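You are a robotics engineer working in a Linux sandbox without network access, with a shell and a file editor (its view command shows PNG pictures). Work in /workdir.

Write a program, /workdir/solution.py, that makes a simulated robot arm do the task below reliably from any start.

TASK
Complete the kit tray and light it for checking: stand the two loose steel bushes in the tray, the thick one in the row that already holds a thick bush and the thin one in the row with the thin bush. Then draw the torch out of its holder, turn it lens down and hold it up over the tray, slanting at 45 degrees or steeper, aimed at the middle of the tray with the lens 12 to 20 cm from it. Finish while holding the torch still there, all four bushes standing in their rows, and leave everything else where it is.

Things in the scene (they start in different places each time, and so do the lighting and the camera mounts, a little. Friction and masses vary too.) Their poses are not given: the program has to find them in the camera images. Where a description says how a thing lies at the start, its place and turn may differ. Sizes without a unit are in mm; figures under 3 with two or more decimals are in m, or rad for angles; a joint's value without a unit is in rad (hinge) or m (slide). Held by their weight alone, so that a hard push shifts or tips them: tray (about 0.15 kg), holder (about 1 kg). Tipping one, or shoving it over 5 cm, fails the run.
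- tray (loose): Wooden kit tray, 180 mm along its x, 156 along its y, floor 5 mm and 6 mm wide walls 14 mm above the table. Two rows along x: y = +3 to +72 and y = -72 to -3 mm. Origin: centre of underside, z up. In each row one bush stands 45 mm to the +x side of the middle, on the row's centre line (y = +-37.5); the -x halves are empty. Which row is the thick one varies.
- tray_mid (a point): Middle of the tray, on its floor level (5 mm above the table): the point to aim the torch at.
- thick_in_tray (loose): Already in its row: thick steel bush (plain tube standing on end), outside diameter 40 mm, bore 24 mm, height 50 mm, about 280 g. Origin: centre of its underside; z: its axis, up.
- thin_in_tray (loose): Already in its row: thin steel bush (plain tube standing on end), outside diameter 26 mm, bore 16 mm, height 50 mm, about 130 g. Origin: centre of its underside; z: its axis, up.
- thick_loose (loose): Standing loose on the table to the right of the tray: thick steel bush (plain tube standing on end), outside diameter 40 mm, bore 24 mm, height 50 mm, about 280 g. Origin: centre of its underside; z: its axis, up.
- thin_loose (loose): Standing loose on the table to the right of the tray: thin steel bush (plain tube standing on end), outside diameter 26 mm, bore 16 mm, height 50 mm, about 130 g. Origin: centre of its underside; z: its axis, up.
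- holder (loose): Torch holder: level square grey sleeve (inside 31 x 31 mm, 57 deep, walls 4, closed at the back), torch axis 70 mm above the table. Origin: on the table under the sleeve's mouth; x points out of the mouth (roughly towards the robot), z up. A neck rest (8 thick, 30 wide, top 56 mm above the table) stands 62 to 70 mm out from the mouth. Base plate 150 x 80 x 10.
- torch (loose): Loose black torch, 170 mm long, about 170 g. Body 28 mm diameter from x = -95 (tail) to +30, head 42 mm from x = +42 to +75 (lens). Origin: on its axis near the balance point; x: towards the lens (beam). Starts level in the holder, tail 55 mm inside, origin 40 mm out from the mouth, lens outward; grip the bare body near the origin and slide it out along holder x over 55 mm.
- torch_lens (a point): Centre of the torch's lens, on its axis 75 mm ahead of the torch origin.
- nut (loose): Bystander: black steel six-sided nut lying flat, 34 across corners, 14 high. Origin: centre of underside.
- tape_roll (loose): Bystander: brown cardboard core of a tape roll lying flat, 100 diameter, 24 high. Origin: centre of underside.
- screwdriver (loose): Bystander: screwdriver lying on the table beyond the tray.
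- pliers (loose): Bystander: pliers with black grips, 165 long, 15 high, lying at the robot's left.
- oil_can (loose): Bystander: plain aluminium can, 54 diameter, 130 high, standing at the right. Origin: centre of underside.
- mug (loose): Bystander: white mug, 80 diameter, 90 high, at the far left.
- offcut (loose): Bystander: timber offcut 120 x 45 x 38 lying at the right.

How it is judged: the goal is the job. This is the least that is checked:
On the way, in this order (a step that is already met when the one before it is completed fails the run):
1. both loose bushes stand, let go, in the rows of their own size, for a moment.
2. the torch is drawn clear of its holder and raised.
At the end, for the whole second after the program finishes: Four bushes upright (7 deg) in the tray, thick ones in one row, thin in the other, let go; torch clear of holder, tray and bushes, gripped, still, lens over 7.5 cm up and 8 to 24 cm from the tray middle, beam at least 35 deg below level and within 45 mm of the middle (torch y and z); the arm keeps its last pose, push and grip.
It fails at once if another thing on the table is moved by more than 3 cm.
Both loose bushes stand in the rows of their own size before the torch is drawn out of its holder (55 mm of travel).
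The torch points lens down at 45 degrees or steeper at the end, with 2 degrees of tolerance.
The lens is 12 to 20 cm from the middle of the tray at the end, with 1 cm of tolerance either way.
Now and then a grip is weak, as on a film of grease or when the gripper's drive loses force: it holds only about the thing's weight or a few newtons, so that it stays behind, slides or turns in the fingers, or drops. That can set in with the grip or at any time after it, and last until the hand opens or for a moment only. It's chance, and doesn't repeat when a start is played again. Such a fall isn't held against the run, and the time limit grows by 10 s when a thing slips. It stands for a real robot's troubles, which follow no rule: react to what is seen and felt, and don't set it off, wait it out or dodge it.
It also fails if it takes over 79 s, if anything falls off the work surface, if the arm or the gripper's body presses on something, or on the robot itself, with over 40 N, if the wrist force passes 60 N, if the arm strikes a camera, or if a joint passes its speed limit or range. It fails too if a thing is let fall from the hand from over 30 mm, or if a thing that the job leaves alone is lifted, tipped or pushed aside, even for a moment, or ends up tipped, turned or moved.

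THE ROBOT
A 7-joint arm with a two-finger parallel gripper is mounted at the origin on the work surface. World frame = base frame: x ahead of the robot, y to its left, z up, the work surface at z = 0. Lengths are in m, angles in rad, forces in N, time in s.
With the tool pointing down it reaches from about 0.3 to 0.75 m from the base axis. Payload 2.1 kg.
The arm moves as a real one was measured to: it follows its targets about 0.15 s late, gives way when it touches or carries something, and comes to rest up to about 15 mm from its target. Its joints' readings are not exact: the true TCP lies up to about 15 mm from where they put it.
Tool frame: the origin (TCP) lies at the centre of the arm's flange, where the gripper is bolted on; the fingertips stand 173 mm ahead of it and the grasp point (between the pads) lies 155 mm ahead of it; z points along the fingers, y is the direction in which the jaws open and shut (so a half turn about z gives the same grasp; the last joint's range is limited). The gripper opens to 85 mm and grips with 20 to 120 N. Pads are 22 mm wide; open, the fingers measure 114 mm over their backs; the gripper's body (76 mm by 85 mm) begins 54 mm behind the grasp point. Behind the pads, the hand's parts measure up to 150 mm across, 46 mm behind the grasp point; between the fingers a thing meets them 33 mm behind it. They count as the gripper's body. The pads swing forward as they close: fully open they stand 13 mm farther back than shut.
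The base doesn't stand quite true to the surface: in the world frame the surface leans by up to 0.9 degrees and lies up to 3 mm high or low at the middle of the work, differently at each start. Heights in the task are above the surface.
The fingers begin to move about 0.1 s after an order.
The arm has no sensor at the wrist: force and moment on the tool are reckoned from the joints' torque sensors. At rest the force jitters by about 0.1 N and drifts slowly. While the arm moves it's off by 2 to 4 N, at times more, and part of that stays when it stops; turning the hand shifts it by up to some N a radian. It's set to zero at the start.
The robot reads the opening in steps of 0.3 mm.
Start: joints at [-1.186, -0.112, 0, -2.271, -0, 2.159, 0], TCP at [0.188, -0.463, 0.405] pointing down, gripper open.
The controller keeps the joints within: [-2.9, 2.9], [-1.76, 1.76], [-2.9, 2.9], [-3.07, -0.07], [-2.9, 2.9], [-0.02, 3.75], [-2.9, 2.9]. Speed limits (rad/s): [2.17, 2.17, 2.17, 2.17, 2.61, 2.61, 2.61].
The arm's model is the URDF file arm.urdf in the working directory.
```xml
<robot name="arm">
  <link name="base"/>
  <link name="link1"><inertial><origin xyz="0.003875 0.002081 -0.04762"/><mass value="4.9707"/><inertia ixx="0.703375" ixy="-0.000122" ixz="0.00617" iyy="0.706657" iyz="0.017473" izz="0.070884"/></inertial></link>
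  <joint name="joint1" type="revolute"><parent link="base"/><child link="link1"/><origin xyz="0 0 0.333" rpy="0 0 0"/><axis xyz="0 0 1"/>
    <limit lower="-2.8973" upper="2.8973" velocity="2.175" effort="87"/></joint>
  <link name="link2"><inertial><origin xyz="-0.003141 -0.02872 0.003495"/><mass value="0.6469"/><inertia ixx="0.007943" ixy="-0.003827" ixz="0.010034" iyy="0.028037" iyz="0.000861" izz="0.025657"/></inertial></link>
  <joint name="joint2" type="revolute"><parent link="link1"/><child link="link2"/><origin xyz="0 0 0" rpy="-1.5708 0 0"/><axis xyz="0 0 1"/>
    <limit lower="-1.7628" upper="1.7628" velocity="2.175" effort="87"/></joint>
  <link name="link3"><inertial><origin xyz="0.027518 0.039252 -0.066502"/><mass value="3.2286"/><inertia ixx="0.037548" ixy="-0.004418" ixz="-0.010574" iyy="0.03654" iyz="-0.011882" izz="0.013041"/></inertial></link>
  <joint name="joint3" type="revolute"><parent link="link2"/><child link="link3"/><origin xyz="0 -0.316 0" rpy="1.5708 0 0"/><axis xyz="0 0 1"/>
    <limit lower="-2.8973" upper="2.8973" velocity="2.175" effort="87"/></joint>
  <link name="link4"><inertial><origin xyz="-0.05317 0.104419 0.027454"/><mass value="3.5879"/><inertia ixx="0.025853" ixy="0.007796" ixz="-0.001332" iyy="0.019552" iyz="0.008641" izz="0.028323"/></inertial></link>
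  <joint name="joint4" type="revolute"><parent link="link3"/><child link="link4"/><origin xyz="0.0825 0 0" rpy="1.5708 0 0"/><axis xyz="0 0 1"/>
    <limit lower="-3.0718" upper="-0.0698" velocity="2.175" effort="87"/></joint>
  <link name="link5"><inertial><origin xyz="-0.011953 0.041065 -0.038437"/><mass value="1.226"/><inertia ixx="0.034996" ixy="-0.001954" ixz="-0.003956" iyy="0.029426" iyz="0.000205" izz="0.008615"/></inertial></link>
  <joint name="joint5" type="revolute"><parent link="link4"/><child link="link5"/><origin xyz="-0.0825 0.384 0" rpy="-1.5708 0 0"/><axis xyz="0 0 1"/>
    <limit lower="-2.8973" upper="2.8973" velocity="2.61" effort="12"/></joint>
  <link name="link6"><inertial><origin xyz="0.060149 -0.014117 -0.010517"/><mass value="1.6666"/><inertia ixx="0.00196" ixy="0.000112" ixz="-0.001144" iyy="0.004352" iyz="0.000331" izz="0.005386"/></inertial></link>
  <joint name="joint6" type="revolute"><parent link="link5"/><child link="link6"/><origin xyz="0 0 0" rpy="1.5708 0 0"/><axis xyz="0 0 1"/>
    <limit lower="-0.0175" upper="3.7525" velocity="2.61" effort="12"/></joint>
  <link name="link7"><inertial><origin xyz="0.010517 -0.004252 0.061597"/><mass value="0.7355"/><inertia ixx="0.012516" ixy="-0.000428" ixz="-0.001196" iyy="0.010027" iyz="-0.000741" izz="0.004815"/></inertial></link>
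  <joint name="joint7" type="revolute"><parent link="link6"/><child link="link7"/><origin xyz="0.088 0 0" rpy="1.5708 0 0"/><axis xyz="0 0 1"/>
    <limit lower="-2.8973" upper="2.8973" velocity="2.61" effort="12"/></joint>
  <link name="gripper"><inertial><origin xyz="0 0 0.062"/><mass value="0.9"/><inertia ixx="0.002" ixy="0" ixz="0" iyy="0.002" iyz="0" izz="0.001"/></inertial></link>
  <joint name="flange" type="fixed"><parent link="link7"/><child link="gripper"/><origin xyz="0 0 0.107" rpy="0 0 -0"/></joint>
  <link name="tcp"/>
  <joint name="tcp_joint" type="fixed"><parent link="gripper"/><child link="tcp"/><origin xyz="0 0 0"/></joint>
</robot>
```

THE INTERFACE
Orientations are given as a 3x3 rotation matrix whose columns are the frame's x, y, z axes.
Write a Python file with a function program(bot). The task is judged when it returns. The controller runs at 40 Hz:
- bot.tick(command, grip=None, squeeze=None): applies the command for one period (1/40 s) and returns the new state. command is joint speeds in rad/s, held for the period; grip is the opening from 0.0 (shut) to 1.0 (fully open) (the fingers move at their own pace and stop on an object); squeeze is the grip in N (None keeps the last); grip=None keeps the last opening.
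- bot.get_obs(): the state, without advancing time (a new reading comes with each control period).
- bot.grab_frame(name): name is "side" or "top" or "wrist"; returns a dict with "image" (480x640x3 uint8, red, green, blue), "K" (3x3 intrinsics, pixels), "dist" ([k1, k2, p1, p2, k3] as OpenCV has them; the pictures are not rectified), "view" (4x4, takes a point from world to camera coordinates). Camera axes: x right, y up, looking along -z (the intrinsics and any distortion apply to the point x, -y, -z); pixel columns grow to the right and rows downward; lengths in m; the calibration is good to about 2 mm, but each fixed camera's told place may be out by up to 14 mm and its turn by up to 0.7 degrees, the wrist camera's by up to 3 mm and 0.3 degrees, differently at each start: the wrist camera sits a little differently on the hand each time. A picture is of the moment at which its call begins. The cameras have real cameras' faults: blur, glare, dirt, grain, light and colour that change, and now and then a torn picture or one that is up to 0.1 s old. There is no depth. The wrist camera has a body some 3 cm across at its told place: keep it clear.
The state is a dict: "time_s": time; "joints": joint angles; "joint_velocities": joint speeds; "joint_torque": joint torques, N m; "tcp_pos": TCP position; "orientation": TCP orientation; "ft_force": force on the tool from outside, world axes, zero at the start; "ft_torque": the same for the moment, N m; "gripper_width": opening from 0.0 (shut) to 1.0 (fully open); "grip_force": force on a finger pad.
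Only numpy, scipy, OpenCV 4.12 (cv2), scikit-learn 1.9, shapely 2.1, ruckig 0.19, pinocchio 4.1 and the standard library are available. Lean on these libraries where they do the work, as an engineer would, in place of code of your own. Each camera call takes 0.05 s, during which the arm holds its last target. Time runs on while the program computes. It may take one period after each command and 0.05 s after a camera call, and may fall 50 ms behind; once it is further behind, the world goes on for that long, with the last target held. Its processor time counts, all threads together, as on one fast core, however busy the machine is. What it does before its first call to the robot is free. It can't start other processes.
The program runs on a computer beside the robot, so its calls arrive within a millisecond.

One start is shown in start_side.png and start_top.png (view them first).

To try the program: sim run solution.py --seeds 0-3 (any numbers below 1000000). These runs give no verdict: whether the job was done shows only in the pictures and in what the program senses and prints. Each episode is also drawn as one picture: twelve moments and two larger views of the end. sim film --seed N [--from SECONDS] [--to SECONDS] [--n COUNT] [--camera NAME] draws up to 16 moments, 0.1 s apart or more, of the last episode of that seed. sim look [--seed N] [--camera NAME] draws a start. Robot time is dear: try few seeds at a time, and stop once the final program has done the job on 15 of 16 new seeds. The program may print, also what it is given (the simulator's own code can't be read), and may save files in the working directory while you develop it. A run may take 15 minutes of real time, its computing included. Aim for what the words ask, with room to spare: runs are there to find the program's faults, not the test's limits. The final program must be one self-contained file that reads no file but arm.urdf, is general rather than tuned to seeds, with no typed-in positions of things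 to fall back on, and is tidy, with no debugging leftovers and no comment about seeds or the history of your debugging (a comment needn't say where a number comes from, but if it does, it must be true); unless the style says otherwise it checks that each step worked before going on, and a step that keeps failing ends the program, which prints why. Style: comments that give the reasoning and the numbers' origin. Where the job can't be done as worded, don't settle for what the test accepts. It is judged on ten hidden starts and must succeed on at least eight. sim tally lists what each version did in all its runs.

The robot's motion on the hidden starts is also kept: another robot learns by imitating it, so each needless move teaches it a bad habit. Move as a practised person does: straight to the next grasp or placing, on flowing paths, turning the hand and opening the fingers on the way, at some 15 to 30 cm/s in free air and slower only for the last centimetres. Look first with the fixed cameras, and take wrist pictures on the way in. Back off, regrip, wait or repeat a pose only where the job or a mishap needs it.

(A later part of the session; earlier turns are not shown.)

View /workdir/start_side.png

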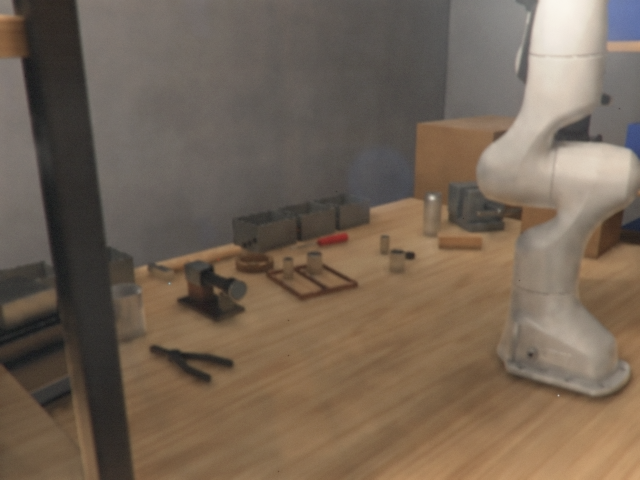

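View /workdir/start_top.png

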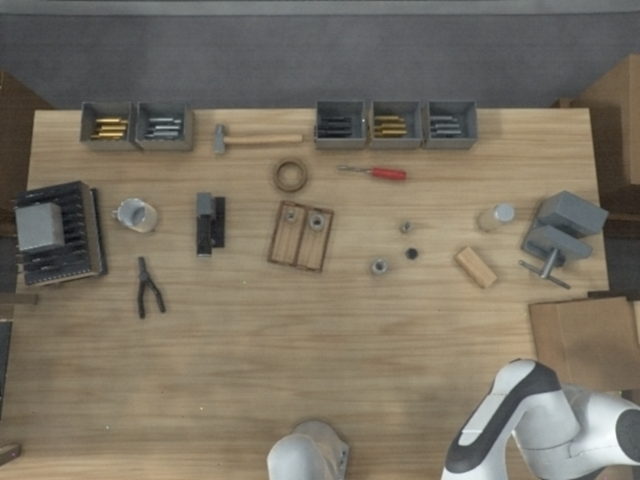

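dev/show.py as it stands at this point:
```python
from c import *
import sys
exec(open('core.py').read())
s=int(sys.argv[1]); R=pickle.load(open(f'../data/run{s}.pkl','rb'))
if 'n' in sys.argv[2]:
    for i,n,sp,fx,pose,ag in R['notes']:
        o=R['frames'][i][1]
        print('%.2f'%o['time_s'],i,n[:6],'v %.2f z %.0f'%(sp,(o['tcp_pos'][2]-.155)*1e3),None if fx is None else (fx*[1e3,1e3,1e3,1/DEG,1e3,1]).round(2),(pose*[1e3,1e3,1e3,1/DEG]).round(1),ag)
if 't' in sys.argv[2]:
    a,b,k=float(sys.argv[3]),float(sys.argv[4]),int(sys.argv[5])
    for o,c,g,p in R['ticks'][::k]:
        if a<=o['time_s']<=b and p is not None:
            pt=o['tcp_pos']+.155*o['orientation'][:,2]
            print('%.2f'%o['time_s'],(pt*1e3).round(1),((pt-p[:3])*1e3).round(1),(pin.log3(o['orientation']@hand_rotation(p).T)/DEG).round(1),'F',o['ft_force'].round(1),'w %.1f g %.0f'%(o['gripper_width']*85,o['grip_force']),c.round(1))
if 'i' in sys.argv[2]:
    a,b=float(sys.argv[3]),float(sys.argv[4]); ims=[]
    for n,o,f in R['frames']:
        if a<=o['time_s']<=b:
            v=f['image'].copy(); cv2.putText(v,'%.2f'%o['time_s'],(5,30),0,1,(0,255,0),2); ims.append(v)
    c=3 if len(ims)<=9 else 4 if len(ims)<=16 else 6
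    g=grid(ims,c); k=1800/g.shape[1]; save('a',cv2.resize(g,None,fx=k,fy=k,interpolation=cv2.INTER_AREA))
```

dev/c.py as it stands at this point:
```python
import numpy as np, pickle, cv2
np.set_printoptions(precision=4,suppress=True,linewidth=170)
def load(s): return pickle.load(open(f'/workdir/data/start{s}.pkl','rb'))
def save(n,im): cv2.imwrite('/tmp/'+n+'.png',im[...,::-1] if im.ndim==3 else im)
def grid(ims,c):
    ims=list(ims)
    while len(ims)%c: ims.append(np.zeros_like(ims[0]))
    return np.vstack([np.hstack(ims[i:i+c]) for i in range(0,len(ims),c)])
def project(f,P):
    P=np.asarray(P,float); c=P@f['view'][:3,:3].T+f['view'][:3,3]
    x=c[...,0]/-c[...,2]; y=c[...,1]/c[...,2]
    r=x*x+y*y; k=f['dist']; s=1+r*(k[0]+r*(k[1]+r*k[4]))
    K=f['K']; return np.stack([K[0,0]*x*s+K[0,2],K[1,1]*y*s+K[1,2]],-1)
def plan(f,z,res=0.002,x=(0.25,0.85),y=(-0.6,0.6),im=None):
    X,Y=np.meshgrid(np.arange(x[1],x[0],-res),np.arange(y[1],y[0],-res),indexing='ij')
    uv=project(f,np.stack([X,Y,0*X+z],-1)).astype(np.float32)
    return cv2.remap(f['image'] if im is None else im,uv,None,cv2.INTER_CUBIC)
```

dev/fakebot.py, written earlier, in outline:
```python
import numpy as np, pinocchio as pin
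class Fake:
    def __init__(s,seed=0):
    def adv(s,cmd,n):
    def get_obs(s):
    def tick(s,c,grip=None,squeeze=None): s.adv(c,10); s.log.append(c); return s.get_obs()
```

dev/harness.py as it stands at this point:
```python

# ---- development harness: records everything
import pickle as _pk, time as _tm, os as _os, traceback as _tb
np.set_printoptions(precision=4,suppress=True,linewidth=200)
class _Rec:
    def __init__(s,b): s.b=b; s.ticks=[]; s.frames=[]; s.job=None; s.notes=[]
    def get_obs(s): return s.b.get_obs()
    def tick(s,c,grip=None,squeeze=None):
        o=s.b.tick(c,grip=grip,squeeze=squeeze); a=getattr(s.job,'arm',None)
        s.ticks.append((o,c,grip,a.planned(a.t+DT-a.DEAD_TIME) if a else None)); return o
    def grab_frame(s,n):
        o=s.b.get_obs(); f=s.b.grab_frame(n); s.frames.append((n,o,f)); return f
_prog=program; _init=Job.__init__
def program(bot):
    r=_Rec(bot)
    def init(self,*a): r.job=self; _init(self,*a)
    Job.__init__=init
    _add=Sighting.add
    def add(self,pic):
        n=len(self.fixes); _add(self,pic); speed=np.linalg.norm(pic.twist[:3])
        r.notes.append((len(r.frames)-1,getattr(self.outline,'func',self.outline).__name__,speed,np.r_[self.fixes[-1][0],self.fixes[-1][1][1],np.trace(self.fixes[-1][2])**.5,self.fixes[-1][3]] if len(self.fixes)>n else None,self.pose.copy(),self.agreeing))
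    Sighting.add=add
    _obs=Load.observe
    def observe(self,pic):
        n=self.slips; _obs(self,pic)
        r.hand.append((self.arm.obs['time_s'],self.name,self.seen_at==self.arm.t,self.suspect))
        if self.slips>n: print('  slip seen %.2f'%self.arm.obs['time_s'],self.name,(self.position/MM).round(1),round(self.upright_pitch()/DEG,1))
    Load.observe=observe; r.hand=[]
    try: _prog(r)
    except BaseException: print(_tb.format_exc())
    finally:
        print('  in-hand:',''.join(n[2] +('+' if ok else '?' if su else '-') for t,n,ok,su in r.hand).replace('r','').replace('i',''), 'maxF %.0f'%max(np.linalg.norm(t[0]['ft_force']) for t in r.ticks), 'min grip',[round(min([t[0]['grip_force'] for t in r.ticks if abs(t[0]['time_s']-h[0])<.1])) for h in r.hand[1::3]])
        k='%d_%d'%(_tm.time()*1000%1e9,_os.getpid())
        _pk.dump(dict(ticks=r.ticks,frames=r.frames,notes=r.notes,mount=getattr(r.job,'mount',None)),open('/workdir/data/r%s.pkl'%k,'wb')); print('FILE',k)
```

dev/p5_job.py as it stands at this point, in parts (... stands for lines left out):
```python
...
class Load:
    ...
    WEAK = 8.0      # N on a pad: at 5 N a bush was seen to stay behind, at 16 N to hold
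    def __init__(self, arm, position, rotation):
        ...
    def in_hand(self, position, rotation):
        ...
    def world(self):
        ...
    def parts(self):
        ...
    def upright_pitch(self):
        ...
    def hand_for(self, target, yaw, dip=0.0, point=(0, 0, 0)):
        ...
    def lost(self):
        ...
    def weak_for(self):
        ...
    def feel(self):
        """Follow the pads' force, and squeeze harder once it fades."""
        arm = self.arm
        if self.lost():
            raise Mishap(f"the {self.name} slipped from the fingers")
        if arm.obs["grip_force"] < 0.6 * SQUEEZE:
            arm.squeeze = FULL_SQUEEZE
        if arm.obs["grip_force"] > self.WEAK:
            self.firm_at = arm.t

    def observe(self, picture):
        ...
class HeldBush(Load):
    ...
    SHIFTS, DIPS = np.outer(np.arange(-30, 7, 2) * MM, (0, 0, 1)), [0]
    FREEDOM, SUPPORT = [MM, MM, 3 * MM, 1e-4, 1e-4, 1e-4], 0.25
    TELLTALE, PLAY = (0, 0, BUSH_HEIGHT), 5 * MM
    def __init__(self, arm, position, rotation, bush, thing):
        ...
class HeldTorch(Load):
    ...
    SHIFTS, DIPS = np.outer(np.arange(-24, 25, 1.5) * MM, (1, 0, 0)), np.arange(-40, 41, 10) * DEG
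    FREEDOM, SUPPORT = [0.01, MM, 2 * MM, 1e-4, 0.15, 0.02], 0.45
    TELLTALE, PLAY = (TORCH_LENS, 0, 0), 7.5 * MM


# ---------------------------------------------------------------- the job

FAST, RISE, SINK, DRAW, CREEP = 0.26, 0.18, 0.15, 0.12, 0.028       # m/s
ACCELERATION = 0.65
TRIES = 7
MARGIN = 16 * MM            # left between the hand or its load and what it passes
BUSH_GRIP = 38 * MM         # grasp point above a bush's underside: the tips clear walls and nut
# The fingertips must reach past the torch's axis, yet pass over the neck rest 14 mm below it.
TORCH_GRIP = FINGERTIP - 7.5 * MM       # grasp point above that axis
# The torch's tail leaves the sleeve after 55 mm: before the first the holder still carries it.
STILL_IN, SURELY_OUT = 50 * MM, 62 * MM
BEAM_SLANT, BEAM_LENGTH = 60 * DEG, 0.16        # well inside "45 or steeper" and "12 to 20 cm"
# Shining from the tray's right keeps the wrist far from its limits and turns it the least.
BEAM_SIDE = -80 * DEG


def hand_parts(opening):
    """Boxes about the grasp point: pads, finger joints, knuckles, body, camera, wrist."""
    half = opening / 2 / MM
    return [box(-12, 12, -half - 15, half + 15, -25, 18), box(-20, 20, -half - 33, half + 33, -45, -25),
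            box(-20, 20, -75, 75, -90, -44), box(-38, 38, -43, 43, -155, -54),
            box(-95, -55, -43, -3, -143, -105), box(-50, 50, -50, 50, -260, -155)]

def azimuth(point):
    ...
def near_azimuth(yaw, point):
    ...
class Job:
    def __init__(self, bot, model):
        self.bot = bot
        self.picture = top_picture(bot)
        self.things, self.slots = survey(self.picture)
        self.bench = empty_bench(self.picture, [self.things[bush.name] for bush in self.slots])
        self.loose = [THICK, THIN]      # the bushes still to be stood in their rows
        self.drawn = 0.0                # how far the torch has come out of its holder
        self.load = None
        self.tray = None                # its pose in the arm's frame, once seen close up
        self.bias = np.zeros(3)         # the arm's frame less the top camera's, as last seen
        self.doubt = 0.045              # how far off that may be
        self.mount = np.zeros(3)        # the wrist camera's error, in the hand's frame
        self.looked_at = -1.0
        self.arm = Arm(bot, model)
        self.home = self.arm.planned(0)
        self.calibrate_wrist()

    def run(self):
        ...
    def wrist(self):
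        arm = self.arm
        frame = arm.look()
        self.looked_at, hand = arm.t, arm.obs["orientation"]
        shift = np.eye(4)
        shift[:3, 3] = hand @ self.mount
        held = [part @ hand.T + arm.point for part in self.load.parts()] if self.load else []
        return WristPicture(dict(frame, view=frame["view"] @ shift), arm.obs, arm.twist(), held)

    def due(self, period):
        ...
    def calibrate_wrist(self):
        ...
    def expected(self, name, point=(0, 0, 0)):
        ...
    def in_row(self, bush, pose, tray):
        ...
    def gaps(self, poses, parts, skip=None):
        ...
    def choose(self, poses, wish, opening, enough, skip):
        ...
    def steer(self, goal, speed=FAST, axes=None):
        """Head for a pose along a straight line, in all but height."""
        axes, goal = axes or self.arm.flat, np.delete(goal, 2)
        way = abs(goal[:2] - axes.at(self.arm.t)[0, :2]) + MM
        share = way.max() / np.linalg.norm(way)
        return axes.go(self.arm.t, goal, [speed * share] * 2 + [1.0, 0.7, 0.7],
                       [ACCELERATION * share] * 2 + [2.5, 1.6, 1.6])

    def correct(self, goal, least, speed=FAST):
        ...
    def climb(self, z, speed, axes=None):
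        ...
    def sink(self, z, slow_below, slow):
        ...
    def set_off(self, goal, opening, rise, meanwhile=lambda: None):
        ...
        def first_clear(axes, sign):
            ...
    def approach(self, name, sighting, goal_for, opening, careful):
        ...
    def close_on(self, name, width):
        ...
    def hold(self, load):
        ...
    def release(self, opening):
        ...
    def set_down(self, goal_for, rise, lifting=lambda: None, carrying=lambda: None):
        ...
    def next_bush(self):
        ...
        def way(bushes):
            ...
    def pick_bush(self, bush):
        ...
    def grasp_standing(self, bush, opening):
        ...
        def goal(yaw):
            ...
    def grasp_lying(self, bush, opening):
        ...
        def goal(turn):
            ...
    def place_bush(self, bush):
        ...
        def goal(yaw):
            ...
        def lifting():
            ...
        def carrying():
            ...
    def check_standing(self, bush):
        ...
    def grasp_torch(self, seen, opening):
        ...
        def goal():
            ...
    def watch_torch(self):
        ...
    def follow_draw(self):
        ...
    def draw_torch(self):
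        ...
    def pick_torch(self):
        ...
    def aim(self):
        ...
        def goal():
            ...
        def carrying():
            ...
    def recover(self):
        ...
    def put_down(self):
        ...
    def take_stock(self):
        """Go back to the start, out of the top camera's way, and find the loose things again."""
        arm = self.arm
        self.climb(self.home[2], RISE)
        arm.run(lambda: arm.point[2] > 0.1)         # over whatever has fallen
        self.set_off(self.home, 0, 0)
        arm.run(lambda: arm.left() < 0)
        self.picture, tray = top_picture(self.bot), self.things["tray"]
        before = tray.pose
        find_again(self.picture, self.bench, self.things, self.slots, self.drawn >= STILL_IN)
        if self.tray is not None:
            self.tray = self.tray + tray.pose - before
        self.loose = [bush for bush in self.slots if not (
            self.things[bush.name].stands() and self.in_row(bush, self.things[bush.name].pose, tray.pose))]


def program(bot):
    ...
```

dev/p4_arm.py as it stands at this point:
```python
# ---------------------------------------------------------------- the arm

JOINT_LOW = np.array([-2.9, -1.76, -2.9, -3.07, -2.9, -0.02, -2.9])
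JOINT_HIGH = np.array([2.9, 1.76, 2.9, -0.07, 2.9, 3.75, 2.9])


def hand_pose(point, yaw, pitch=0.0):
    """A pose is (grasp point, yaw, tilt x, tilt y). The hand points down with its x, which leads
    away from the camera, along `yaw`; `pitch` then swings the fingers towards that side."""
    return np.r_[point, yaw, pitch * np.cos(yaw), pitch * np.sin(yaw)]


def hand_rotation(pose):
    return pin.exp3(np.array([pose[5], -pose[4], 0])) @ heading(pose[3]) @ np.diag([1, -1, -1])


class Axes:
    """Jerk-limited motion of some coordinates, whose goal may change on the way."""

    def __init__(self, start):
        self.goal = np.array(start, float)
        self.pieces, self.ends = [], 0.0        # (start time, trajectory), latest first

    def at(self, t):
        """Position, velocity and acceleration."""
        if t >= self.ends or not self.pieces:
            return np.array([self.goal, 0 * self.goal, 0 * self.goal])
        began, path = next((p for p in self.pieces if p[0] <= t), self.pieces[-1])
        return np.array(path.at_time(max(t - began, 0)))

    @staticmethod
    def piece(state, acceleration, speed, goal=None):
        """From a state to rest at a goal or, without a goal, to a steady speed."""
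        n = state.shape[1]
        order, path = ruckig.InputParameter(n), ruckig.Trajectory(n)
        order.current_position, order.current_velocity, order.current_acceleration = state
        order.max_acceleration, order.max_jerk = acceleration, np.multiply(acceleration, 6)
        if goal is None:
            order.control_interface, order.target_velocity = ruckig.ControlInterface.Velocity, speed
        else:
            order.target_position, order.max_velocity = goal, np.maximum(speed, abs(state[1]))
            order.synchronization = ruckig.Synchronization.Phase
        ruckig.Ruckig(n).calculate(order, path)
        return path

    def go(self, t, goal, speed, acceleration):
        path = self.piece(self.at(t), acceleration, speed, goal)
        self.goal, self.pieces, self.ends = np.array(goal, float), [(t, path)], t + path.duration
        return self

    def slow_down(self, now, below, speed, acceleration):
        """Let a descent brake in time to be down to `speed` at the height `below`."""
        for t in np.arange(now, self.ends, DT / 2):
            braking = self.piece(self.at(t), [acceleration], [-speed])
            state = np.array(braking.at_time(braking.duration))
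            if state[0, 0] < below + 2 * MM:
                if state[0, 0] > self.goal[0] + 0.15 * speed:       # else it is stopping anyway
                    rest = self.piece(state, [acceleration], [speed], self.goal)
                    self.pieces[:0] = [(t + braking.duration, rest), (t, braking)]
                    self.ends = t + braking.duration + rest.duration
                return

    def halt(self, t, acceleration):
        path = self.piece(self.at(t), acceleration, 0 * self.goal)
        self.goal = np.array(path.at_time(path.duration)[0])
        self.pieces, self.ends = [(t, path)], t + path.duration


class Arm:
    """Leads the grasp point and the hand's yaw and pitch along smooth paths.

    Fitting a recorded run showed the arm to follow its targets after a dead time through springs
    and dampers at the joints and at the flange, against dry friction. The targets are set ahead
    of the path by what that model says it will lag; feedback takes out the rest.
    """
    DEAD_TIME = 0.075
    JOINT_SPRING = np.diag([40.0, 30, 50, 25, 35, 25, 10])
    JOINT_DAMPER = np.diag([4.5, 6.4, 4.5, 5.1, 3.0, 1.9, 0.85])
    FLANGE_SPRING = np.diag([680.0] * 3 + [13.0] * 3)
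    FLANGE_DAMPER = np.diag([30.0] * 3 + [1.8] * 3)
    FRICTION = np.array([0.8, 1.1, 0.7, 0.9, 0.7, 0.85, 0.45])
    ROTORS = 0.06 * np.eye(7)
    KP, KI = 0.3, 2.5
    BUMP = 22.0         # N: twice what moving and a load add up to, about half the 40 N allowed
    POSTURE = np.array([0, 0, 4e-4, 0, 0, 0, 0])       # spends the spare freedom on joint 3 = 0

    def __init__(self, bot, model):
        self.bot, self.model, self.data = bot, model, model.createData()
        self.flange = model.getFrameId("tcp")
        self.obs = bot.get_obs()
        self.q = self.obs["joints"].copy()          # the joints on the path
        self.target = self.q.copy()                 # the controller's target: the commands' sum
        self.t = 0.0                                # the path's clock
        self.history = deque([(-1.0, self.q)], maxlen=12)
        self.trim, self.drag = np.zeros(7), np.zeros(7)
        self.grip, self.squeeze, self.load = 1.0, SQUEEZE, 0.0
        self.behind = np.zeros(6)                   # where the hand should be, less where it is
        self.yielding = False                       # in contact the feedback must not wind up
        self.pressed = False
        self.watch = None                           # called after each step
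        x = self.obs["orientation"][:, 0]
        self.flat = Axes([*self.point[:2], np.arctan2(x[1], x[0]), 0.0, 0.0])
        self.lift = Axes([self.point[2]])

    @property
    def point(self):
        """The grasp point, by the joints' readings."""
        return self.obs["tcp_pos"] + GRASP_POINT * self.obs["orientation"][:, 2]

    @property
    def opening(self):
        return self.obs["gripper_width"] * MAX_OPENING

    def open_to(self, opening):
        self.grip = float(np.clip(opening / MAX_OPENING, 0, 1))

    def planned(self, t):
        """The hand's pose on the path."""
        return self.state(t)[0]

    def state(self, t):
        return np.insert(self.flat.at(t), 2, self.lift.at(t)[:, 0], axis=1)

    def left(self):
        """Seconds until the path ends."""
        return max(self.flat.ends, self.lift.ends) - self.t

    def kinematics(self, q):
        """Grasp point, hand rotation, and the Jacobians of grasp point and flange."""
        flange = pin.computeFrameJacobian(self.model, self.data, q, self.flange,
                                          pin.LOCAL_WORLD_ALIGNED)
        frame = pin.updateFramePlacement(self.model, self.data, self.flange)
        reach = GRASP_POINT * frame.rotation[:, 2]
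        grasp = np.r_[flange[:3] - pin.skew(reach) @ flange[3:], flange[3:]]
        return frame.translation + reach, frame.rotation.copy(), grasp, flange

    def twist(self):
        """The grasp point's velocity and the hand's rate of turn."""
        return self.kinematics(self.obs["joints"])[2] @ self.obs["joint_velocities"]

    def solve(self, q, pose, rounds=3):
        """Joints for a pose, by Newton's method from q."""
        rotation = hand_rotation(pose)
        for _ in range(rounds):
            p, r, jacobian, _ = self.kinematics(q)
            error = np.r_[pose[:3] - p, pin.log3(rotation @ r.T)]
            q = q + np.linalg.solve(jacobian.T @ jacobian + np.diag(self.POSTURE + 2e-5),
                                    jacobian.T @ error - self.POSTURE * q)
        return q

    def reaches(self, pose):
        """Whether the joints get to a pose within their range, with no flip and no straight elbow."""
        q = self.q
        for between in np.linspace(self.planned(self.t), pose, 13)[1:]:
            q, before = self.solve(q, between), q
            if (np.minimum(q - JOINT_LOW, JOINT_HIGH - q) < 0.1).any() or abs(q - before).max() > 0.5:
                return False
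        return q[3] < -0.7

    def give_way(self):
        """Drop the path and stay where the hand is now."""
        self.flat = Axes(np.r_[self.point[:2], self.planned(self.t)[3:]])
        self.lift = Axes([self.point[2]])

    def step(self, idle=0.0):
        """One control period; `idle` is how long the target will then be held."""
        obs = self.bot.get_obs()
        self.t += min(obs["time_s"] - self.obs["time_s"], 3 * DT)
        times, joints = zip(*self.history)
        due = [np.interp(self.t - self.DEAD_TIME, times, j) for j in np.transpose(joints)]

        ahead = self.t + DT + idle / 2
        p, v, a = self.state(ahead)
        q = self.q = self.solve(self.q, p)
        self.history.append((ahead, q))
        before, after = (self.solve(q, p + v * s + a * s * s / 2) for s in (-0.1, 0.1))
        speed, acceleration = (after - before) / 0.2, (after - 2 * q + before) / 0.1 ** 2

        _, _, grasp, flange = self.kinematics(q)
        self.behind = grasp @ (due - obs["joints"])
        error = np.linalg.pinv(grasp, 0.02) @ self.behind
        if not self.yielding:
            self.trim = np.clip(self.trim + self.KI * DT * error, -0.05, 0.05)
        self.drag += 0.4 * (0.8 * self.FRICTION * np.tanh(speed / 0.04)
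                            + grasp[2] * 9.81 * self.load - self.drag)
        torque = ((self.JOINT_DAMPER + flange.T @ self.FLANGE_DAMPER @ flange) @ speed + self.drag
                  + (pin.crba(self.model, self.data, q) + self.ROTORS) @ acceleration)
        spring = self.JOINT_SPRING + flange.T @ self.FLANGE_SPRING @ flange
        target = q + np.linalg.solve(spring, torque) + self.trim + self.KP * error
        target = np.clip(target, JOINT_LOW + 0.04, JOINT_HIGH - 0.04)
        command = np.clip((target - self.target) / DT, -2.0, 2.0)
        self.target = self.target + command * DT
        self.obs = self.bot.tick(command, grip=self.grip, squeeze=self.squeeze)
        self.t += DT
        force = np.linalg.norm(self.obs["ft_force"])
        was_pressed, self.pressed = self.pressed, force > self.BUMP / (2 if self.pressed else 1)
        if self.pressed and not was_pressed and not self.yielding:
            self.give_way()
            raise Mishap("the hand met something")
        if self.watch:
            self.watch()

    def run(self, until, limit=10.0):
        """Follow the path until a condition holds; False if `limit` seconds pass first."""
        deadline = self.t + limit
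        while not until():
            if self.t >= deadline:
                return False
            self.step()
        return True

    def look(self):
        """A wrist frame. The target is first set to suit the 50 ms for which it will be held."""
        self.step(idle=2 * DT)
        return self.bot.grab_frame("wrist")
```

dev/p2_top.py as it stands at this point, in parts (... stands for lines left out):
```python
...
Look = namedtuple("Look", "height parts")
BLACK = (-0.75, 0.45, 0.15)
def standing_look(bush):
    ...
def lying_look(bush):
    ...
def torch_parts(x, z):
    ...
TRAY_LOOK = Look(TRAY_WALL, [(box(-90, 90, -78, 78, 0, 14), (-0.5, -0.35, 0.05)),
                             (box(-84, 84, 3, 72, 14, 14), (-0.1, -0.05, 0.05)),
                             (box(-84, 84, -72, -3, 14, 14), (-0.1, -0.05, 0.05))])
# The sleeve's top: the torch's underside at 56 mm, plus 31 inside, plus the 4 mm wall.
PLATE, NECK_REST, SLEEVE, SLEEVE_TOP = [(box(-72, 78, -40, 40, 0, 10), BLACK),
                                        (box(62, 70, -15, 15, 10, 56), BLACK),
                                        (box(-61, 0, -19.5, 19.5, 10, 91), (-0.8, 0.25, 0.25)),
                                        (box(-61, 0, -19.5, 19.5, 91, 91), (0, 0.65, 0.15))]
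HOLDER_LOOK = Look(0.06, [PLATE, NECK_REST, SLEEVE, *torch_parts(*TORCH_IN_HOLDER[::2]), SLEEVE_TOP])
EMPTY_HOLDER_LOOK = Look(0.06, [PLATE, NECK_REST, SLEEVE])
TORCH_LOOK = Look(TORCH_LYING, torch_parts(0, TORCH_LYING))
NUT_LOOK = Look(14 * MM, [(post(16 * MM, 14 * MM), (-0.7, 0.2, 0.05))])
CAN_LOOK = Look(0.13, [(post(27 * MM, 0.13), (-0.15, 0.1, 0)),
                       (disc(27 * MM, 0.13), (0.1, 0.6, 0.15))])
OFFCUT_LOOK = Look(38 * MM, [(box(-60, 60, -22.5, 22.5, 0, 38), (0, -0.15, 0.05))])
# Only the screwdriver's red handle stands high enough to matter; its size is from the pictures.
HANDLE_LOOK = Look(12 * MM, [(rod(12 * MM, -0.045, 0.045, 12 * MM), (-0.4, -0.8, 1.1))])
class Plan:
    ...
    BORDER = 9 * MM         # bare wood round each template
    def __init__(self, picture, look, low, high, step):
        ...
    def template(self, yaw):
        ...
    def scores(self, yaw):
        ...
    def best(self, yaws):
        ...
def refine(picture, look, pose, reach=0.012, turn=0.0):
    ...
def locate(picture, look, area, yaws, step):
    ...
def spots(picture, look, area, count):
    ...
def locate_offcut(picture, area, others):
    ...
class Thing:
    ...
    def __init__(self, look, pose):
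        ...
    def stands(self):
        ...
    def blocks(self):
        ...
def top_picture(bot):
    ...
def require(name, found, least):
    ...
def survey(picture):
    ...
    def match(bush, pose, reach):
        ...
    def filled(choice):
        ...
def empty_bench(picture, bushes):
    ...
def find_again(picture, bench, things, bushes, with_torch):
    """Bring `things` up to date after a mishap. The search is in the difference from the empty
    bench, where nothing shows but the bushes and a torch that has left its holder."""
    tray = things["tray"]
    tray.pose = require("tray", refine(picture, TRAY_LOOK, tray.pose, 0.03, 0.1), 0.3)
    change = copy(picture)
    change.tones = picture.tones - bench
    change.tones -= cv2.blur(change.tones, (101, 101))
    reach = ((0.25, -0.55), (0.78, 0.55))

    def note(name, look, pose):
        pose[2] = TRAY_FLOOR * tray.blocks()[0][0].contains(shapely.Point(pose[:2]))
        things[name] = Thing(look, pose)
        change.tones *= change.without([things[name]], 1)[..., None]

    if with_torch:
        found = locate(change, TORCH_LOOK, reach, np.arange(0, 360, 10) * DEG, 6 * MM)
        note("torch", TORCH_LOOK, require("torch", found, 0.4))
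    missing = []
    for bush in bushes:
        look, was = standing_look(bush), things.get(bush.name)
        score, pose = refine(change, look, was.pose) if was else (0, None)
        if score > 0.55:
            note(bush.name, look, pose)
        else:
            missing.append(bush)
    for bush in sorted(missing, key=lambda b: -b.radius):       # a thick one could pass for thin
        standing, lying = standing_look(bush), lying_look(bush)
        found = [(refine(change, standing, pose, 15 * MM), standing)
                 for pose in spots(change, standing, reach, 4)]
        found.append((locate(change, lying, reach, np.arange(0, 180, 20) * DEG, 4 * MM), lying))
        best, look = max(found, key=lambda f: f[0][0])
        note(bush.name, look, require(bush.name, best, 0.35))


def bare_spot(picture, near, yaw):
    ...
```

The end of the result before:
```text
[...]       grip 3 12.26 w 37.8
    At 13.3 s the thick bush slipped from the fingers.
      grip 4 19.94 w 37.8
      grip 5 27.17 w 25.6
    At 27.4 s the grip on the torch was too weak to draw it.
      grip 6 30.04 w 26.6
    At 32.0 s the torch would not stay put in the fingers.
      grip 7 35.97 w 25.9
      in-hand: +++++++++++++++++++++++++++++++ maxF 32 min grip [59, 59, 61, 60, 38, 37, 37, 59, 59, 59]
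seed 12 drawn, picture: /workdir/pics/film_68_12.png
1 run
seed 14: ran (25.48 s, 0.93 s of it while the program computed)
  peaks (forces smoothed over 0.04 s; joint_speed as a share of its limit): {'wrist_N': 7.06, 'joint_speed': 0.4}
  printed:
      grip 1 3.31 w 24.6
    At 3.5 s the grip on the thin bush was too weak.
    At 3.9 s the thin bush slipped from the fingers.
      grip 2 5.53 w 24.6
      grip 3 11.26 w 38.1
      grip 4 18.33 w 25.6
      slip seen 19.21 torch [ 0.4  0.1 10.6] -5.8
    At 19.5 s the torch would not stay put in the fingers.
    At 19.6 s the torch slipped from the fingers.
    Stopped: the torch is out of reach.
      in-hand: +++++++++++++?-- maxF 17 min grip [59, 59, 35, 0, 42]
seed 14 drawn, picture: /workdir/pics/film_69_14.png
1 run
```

```bash
cd /workdir/dev; python3 - <<'E'
s=open('harness.py').read()
s=s.replace("frames=r.frames,","frames=[(n,o,dict(f,image=cv2.imencode('.jpg',f['image'],[1,96,7,0x111111])[1]) if n=='wrist' else f) for n,o,f in r.frames],")
open('harness.py','w').write(s)
s=open('c.py').read()
s+='''
_load=pickle.load
def _l(f):
    R=_load(f)
    if isinstance(R,dict):
        for n,o,fr in R.get('frames',[]):
            if fr['image'].ndim<3: fr['image']=cv2.imdecode(fr['image'],1)
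    return R
pickle.load=_l
'''
open('c.py','w').write(s)
E
rm -f ../data/r[0-9]*_*.pkl; sim film --seed 12 --from 26.5 --to 38.5 --n 16 --camera side; python3 show.py 14 t 18.3 26 8 | cut -c1-150
```

View /workdir/pics/film_69_14.png

```text
picture: /workdir/dev/pics/part_0_12.png
18.31 [538.3 397.   85.1] [ 0.2  1.  -0.9] [-0.   0.1  0.2] F [ 1.2 -0.2 -0.2] w 28.6 g 0 [ 0. -0. -0. -0. -0. -0. -0.]
18.56 [537.4 396.4  85.5] [ 1.4  1.  -1.5] [-0.1  0.1  0.2] F [ 3.9  1.3 -1. ] w 25.6 g 60 [ 0.1 -0.3 -0.  -0.6 -0.   0.3  0.1]
18.81 [513.6 389.9  85.4] [ 1.4  1.  -1.6] [ 0.  -0.  -0.1] F [ 2.   1.2 -2.2] w 26.6 g 31 [ 0.1 -0.3 -0.  -0.4 -0.   0.2  0.1]
19.06 [484.3 382.   86.9] [ 1.   1.  -0.1] [ 0.1 -0.1 -0.1] F [ 1.4  1.5 -1.4] w 23.6 g 119 [ 0.1 -0.2  0.  -0.4  0.   0.1  0.1]
19.36 [458.3 374.3  87.8] [1.8 0.6 0.1] [ 0.1 -0.1 -0.1] F [ 0.1  1.3 -0.5] w 31.5 g 0 [-0.1 -0.1  0.1  0.2 -0.3 -0.6  0.3]
19.61 [460.3 371.  111. ] [-1.9  8.  -8.1] [1.3 0.3 0.9] F [-0.5  1.7 -2.6] w 14.8 g 0 [-0.1 -0.2 -0.  -0.  -0.5 -0.4  0.8]
19.81 [463.8 346.7 142.2] [-0.5  1.5 -1.9] [ 0.2  0.2 -0.2] F [ 0.9  1.7 -0.6] w 20.4 g 0 [-0.  -0.2 -0.  -0.1 -0.1 -0.1  0.2]
20.01 [464.1 331.5 153.2] [-0.1 -0.1 -1.7] [0.2 0.1 0.1] F [ 1.3  1.1 -0.6] w 50.3 g 0 [ 0.  -0.4 -0.  -0.6  0.2  0.4 -0.4]
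20.21 [452.6 321.5 153.7] [-1.7 -0.8  0.4] [-0.3  0.3 -0.2] F [ 2.1  2.8 -1.9] w 64.0 g 0 [-0.2 -0.6  0.  -0.6  0.  -0.   0.3]
20.41 [439.8 292.  169.1] [ 1.  -1.7  0.7] [-0.3 -0.   0.1] F [ 0.9  1.6 -2.3] w 64.0 g 0 [-0.3 -0.8  0.  -0.5  0.1 -0.3 -0.1]
20.61 [424.9 245.6 201.9] [ 1.6 -1.2 -0.4] [-0.  -0.3 -0. ] F [ 0.3  0.7 -0.6] w 64.0 g 0 [-0.4 -0.7  0.  -0.4  0.1 -0.3 -0.1]
20.81 [407.  197.1 235.4] [-0.7 -0.5 -0. ] [-0.1 -0.3 -0.4] F [0.6 1.3 0.2] w 64.0 g 0 [-0.5 -0.6 -0.  -0.4  0.1 -0.1 -0.2]
21.01 [391.4 147.7 247.8] [-0.7 -0.8 -0.5] [-0.  -0.3 -0.3] F [0.6 1.2 0.5] w 64.0 g 0 [-0.5 -0.6  0.  -0.4  0.1 -0.  -0.2]
21.21 [377.3  99.4 248.2] [ 0.7  0.  -0.6] [ 0.  -0.3 -0.1] F [0.  2.7 0.8] w 64.0 g 0 [-0.6 -0.5  0.  -0.3  0.1 -0.1 -0.3]
21.41 [361.1  50.5 248.2] [ 0.   0.2 -0.5] [ 0.  -0.1 -0. ] F [ 1.4  1.2 -0.4] w 64.0 g 0 [-0.7 -0.3  0.  -0.2  0.1 -0.1 -0.4]
21.61 [345.1   1.5 248.7] [-0.4  0.3 -0. ] [ 0.  0. -0.] F [ 0.5  1.7 -1. ] w 64.0 g 0 [-0.8 -0.2  0.  -0.1  0.1 -0.  -0.4]
21.81 [329.9 -47.5 248.5] [-0.   0.5 -0.2] [ 0.  -0.1  0. ] F [ 1.4  2.4 -0.8] w 64.0 g 0 [-0.8 -0.   0.  -0.   0.1  0.  -0.5]
22.01 [314.9 -96.8 248.5] [ 0.5  0.3 -0.2] [-0.  -0.2  0. ] F [ 0.2  1.5 -1.5] w 64.0 g 0 [-0.8  0.4 -0.   0.2  0.1  0.  -0.5]
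22.21 [ 297.  -145.   247.9] [-1.9  1.2 -0.8] [ 0.1  0.2 -0. ] F [ 0.8  2.6 -1. ] w 64.0 g 0 [-0.8  0.3 -0.   0.2  0.1  0.1 -0.4]
22.41 [ 282.4 -194.3  249.4] [-0.9  1.1  0.7] [0.1 0.2 0. ] F [-0.2  0.6 -0.7] w 64.0 g 0 [-0.7  0.4 -0.   0.3  0.   0.1 -0.3]
22.61 [ 267.8 -244.4  248.3] [ 0.   0.1 -0.4] [0.2 0.2 0. ] F [-0.3 -0.2 -0.7] w 64.0 g 0 [-0.6  0.5 -0.   0.4  0.   0.1 -0.2]
22.81 [ 252.1 -293.8  248.3] [-0.1 -0.3 -0.4] [0.1 0.2 0. ] F [-0.   0.8 -1.1] w 64.0 g 0 [-0.5  0.5 -0.   0.5  0.   0.  -0.2]
23.01 [ 236.1 -342.5  249.3] [-0.6  0.2  0.6] [0.1 0.2 0. ] F [ 0.7  1.3 -0.5] w 64.0 g 0 [-0.4  0.6 -0.   0.6  0.  -0.1 -0.1]
23.21 [ 220.3 -391.7  249.3] [-0.8  0.1  0.6] [0.  0.2 0. ] F [ 0.4  1.8 -1.1] w 64.0 g 0 [-0.3  0.4 -0.   0.5 -0.  -0.1  0.1]
23.41 [ 205.4 -438.1  248.3] [-0.2 -1.5 -0.4] [-0.3  0.1  0.1] F [-0.4 -0.2 -0.3] w 64.0 g 0 [-0.2  0.1 -0.   0.2 -0.  -0.   0.2]
23.61 [ 190.1 -462.   247.3] [-0.8 -1.9 -1.4] [-0.3 -0.   0.5] F [-0.2  0.4 -0.8] w 64.0 g 0 [ 0.  -0.  -0.1 -0.  -0.   0.  -0.1]
```

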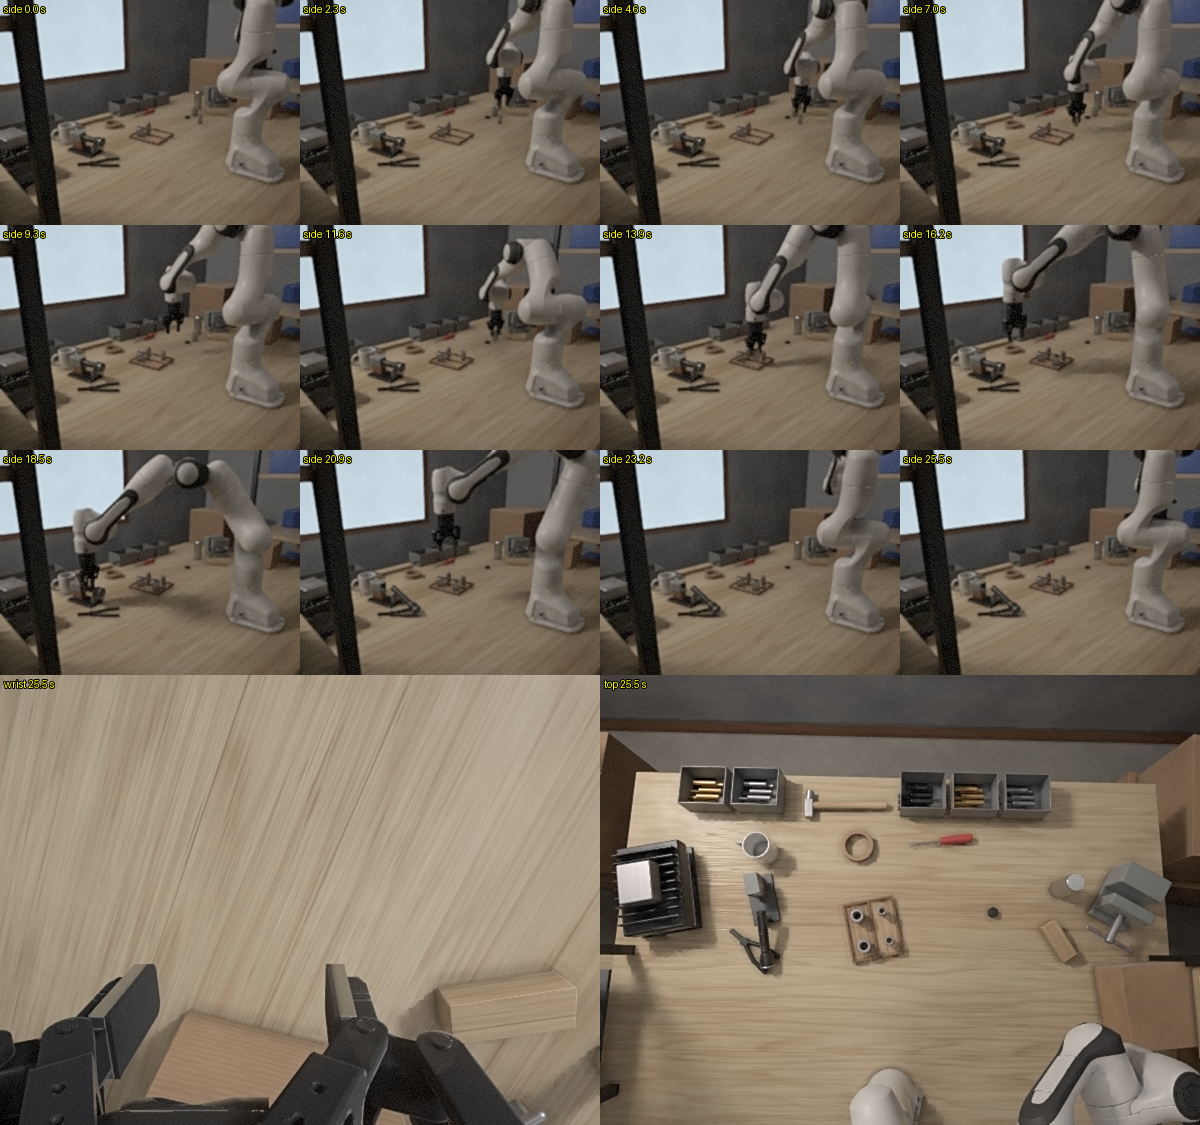

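```bash
cd /workdir/dev; cat > t_r14.py <<'E'
from c import *
from fakebot import Fake
exec(open('core.py').read())
class B:
    def __init__(s,fs): s.fs=list(fs)
    def grab_frame(s,n): return s.fs.pop(0)
R=pickle.load(open(f'../data/drop/f14.pkl','rb'))
tops=[f for n,o,f in R['frames'] if n=='top']
p0=top_picture(B(tops[:3])); things,slots=survey(p0)
bench=empty_bench(p0,[things[b.name] for b in slots]); p=top_picture(B(tops[-3:]))
find_again(p,bench,things,slots,True); t=things['torch'].pose; print(t,t[3]/DEG)
ch=copy(p); ch.tones=p.tones-bench
for P in (ch,p):
  for a in (0,np.pi): print(refine(P,TORCH_LOOK,t+[0,0,0,a],.03,.1))
arm=Arm(Fake(),pin.buildModelFromUrdf('arm.urdf'))
pose=hand_pose([t[0],t[1],.055],0.1,17*DEG); q=arm.q
for b in np.linspace(arm.planned(0),pose,13)[1:]:
    q=arm.solve(q,b); print(q.round(2))
save('a',cv2.resize(np.clip(128+ch.tones[180:330,100:260,0]*120,0,255).astype(np.uint8),None,fx=4,fy=4))
E
python3 t_r14.py
```

View /workdir/dev/pics/part_0_12.png

```text
[0.4159 0.3959 0.     3.4034] 195.0
(np.float32(0.57690716), array([0.4164, 0.3964, 0.    , 3.3701]))
(np.float32(0.5350918), array([0.3894, 0.3874, 0.    , 6.645 ]))
(np.float32(0.5467326), array([0.4149, 0.3964, 0.    , 3.3367]))
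(np.float32(0.5593998), array([0.4314, 0.3994, 0.    , 6.445 ]))
[-1.1  -0.27  0.   -2.48  0.03  2.22 -0.03]
[-0.98 -0.42  0.   -2.67  0.06  2.28 -0.04]
[-0.82 -0.56  0.   -2.83  0.08  2.32 -0.01]
[-0.63 -0.67  0.   -2.97  0.09  2.37  0.07]
[-0.39 -0.73  0.   -3.06  0.09  2.43  0.2 ]
[-0.13 -0.7   0.   -3.1   0.06  2.55  0.37]
[ 0.12 -0.56  0.   -3.09 -0.01  2.7   0.56]
[ 0.31 -0.37  0.   -3.01 -0.13  2.83  0.76]
[ 0.45 -0.16  0.   -2.87 -0.33  2.91  0.98]
[ 0.56  0.02  0.   -2.7  -0.52  2.92  1.17]
[ 0.66  0.2   0.   -2.51 -0.62  2.89  1.25]
[ 0.75  0.36  0.   -2.29 -0.64  2.84  1.25]
```

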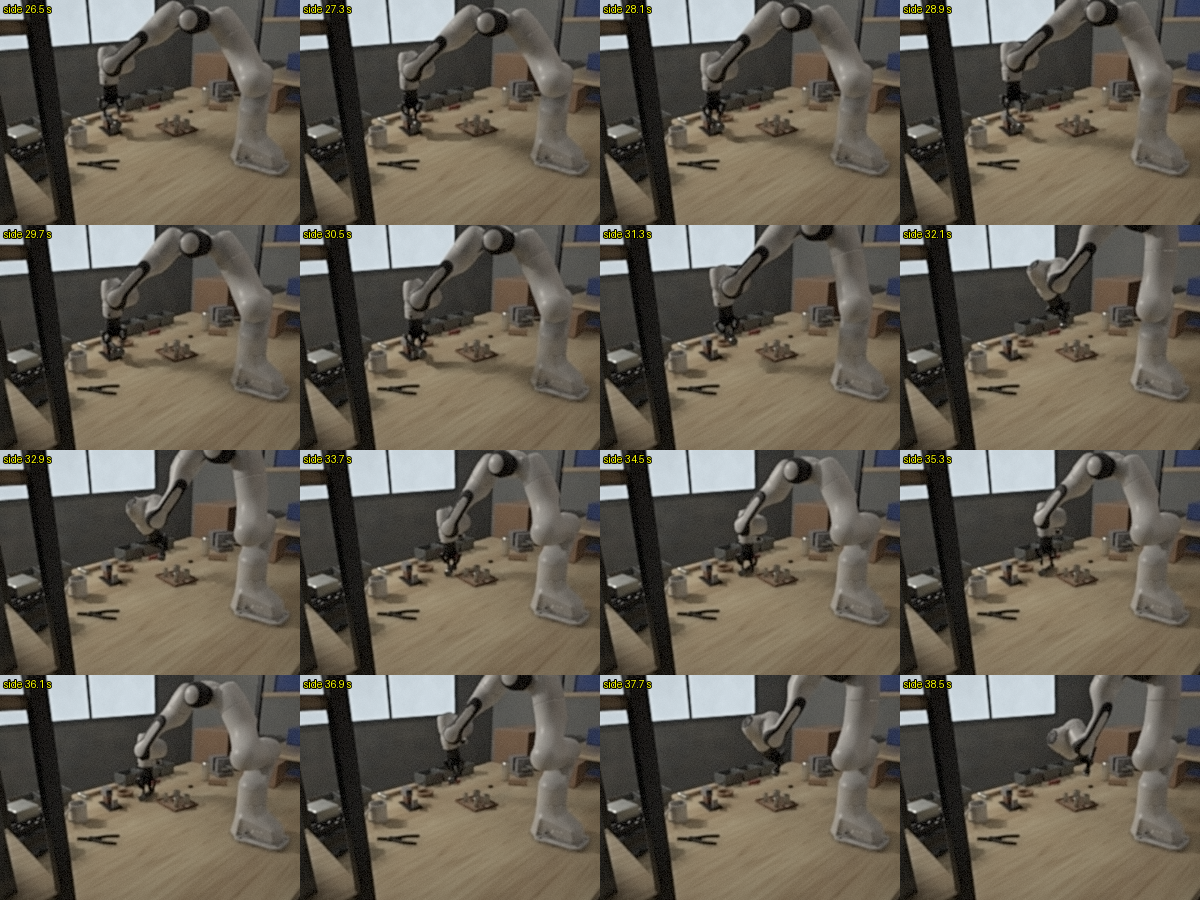

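```bash
cd /workdir/dev; python3 - <<'E'
s=open('p5_job.py').read()
s=s.replace('''        self.home = self.arm.planned(0)
''','')
s=s.replace('''        self.looked_at = -1.0
''','''        self.looked_at = -1.0
        self.pace = 1.0                 # share of the usual speeds that the joints allow this move
''')
s=s.replace('''        return axes.go(self.arm.t, goal, [speed * share] * 2 + [1.0, 0.7, 0.7],
''','''        return axes.go(self.arm.t, goal, self.pace * np.array([speed * share] * 2 + [1.0, 0.7, 0.7]),
''')
s=s.replace('''        arm = self.arm
        flat = self.steer(goal, axes=Axes(arm.flat.goal))
        times = np.linspace(0, flat.ends - arm.t, 30)
''','''        arm, self.pace = self.arm, 1.0
        flat = self.steer(goal, axes=Axes(arm.flat.goal))
        # Joints are slowed to JOINT_SPEED; half a second of any move goes on starting and stopping.
        steepest = abs(np.diff(arm.route(goal), axis=0)).max() * arm.ROUTE_STEPS
        self.pace = min(1, JOINT_SPEED * max(flat.ends - arm.t - 0.5, 0.5) / (steepest + 1e-6))
        flat = self.steer(goal, axes=Axes(arm.flat.goal))
        times = np.linspace(0, flat.ends - arm.t, 30)
''')
s=s.replace('''ACCELERATION = 0.65
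''','''ACCELERATION = 0.65
JOINT_SPEED = 1.3           # 60 % of the lowest limit: room to catch up after each picture
''')
s=s.replace('''BEAM_SIDE = -80 * DEG
''','''BEAM_SIDE = -80 * DEG
# With the hand drawn back like this the arm is behind the top camera and hides none of the work.
DRAWN_BACK = hand_pose((0.24, 0, 0.4), 0)
''')
s=s.replace('''"""Go back to the start, out of the top camera's way, and find the loose things again."""''','''"""Draw back out of the top camera's way and find the loose things again."""''')
s=s.replace('''self.climb(self.home[2], RISE)''','''self.climb(DRAWN_BACK[2], RISE)''').replace("self.set_off(self.home, 0, 0)","self.set_off(DRAWN_BACK, 0, 0)")
open('p5_job.py','w').write(s)
s=open('p4_arm.py').read()
a=s.index("    def reaches"); b=s.index("    def give_way")
s=s[:a]+'''    def route(self, pose):
        """The joints along the straight way to a pose."""
        joints = [self.q]
        for between in np.linspace(self.planned(self.t), pose, self.ROUTE_STEPS + 1)[1:]:
            joints.append(self.solve(joints[-1], between))
        return np.array(joints)

    def reaches(self, pose):
        """Whether the joints get there within their range, with no flip and the elbow still bent."""
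        joints = self.route(pose)
        return (np.minimum(joints - JOINT_LOW, JOINT_HIGH - joints)[1:].min() > 0.06
                and abs(np.diff(joints, axis=0)).max() < 0.5 and joints[-1, 3] < -0.7)

'''+s[b:]
s=s.replace('''    KP, KI = 0.3, 2.5
''','''    KP, KI = 0.3, 2.5
    ROUTE_STEPS = 12
''')
open('p4_arm.py','w').write(s)
s=open('p2_top.py').read()
s=s.replace('''TORCH_LOOK = Look(TORCH_LYING, torch_parts(0, TORCH_LYING))''','''TORCH_LOOK = Look(TORCH_LYING, [*torch_parts(0, TORCH_LYING),
                                (rod(21 * MM, 69 * MM, 74 * MM, TORCH_LYING), (0, 0.5, 0.15))])''')
s=s.replace("reach = ((0.25, -0.55), (0.78, 0.55))","reach = ((0.3, -0.55), (0.78, 0.55))")
open('p2_top.py','w').write(s)
E
cat p1_head.py p2_top.py p3_wrist.py p4_arm.py p5_job.py > core.py; python3 t_r14.py | head -5; python3 t_again.py | grep stay
cat > t_pace.py <<'E'
from c import *
from fakebot import Fake
exec(open('core.py').read())
for s in range(0,32,4):
    S=load(s); fr=S if isinstance(S,dict) else None
    if s==0: print(type(S), list(S)[:5] if isinstance(S,dict) else len(S))
arm=Arm(Fake(),pin.buildModelFromUrdf('arm.urdf'))
def at(p):
    arm.q=arm.route(p)[-1]; arm.flat=Axes(np.delete(p,2)); arm.lift=Axes([p[2]])
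at(hand_pose((.45,-.2,.2),0)); at(DRAWN_BACK); print(arm.q.round(2))
pin.forwardKinematics(arm.model,arm.data,arm.q); print([arm.data.oMi[i].translation.round(2) for i in range(1,8)])
for g in (hand_pose([.416,.396,.055],.1,.3),hand_pose([.33,.0,.03],.1,0),hand_pose([.35,-.3,.03],1.5,0),hand_pose([.7,.0,.03],-2.5,0)): print(arm.reaches(g))
E
python3 t_pace.py; python3 - <<'E'
from c import *
R=pickle.load(open('../data/start0.pkl','rb'))
def walk(x):
    if isinstance(x,dict):
        if 'view' in x: print(np.linalg.inv(x['view'])[:3,3])
        else: [walk(v) for v in x.values()]
    elif isinstance(x,(list,tuple)): [walk(v) for v in x[:1]]
walk(R)
E
```

```text
[0.3864 0.3854 0.     3.447 ] 197.5
(np.float32(0.57129085), array([0.4079, 0.3934, 0.    , 3.4137]))
(np.float32(0.5572331), array([0.4004, 0.3919, 0.    , 6.6886]))
(np.float32(0.552785), array([0.4154, 0.3949, 0.    , 3.3804]))
(np.float32(0.46320313), array([0.4154, 0.3964, 0.    , 6.4886]))
10 stay [0.73, 0.79]   tray 0.53   thick bush 0.82   thin bush 0.84  t 0.33
11 stay [0.68, 0.7]   tray 0.52   thick bush 0.77   thin bush 0.74  t 0.35
12 stay [0.69, 0.68]   tray 0.65   thick bush 0.68   thin bush 0.66  t 0.34
13 stay [0.73, 0.64]   tray 0.46   thick bush 0.73   thin bush 0.70  t 0.33
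14 stay [0.78, 0.76, 0.73, 0.69]   tray 0.54   torch 0.53  t 0.30
15 stay [0.78, 0.69, 0.7, 0.68]   tray 0.46   torch 0.82  t 0.30
16 stay [0.77, 0.7, 0.66, 0.71]   tray 0.52   torch 0.75  t 0.30
17 stay [0.79, 0.7, 0.74, 0.73]   tray 0.47   torch 0.78  t 0.28
18 stay [0.74, 0.67, 0.64, 0.7]   tray 0.53   torch 0.84  t 0.29
<class 'tuple'> 2
[-0.   -1.03  0.   -2.57  0.    1.54 -0.  ]
[array([0.  , 0.  , 0.33]), array([0.  , 0.  , 0.33]), array([-0.27,  0.  ,  0.5 ]), array([-0.23,  0.  ,  0.57]), array([0.15, 0.  , 0.66]), array([0.15, 0.  , 0.66]), array([ 0.24, -0.  ,  0.66])]
True
True
True
True
```

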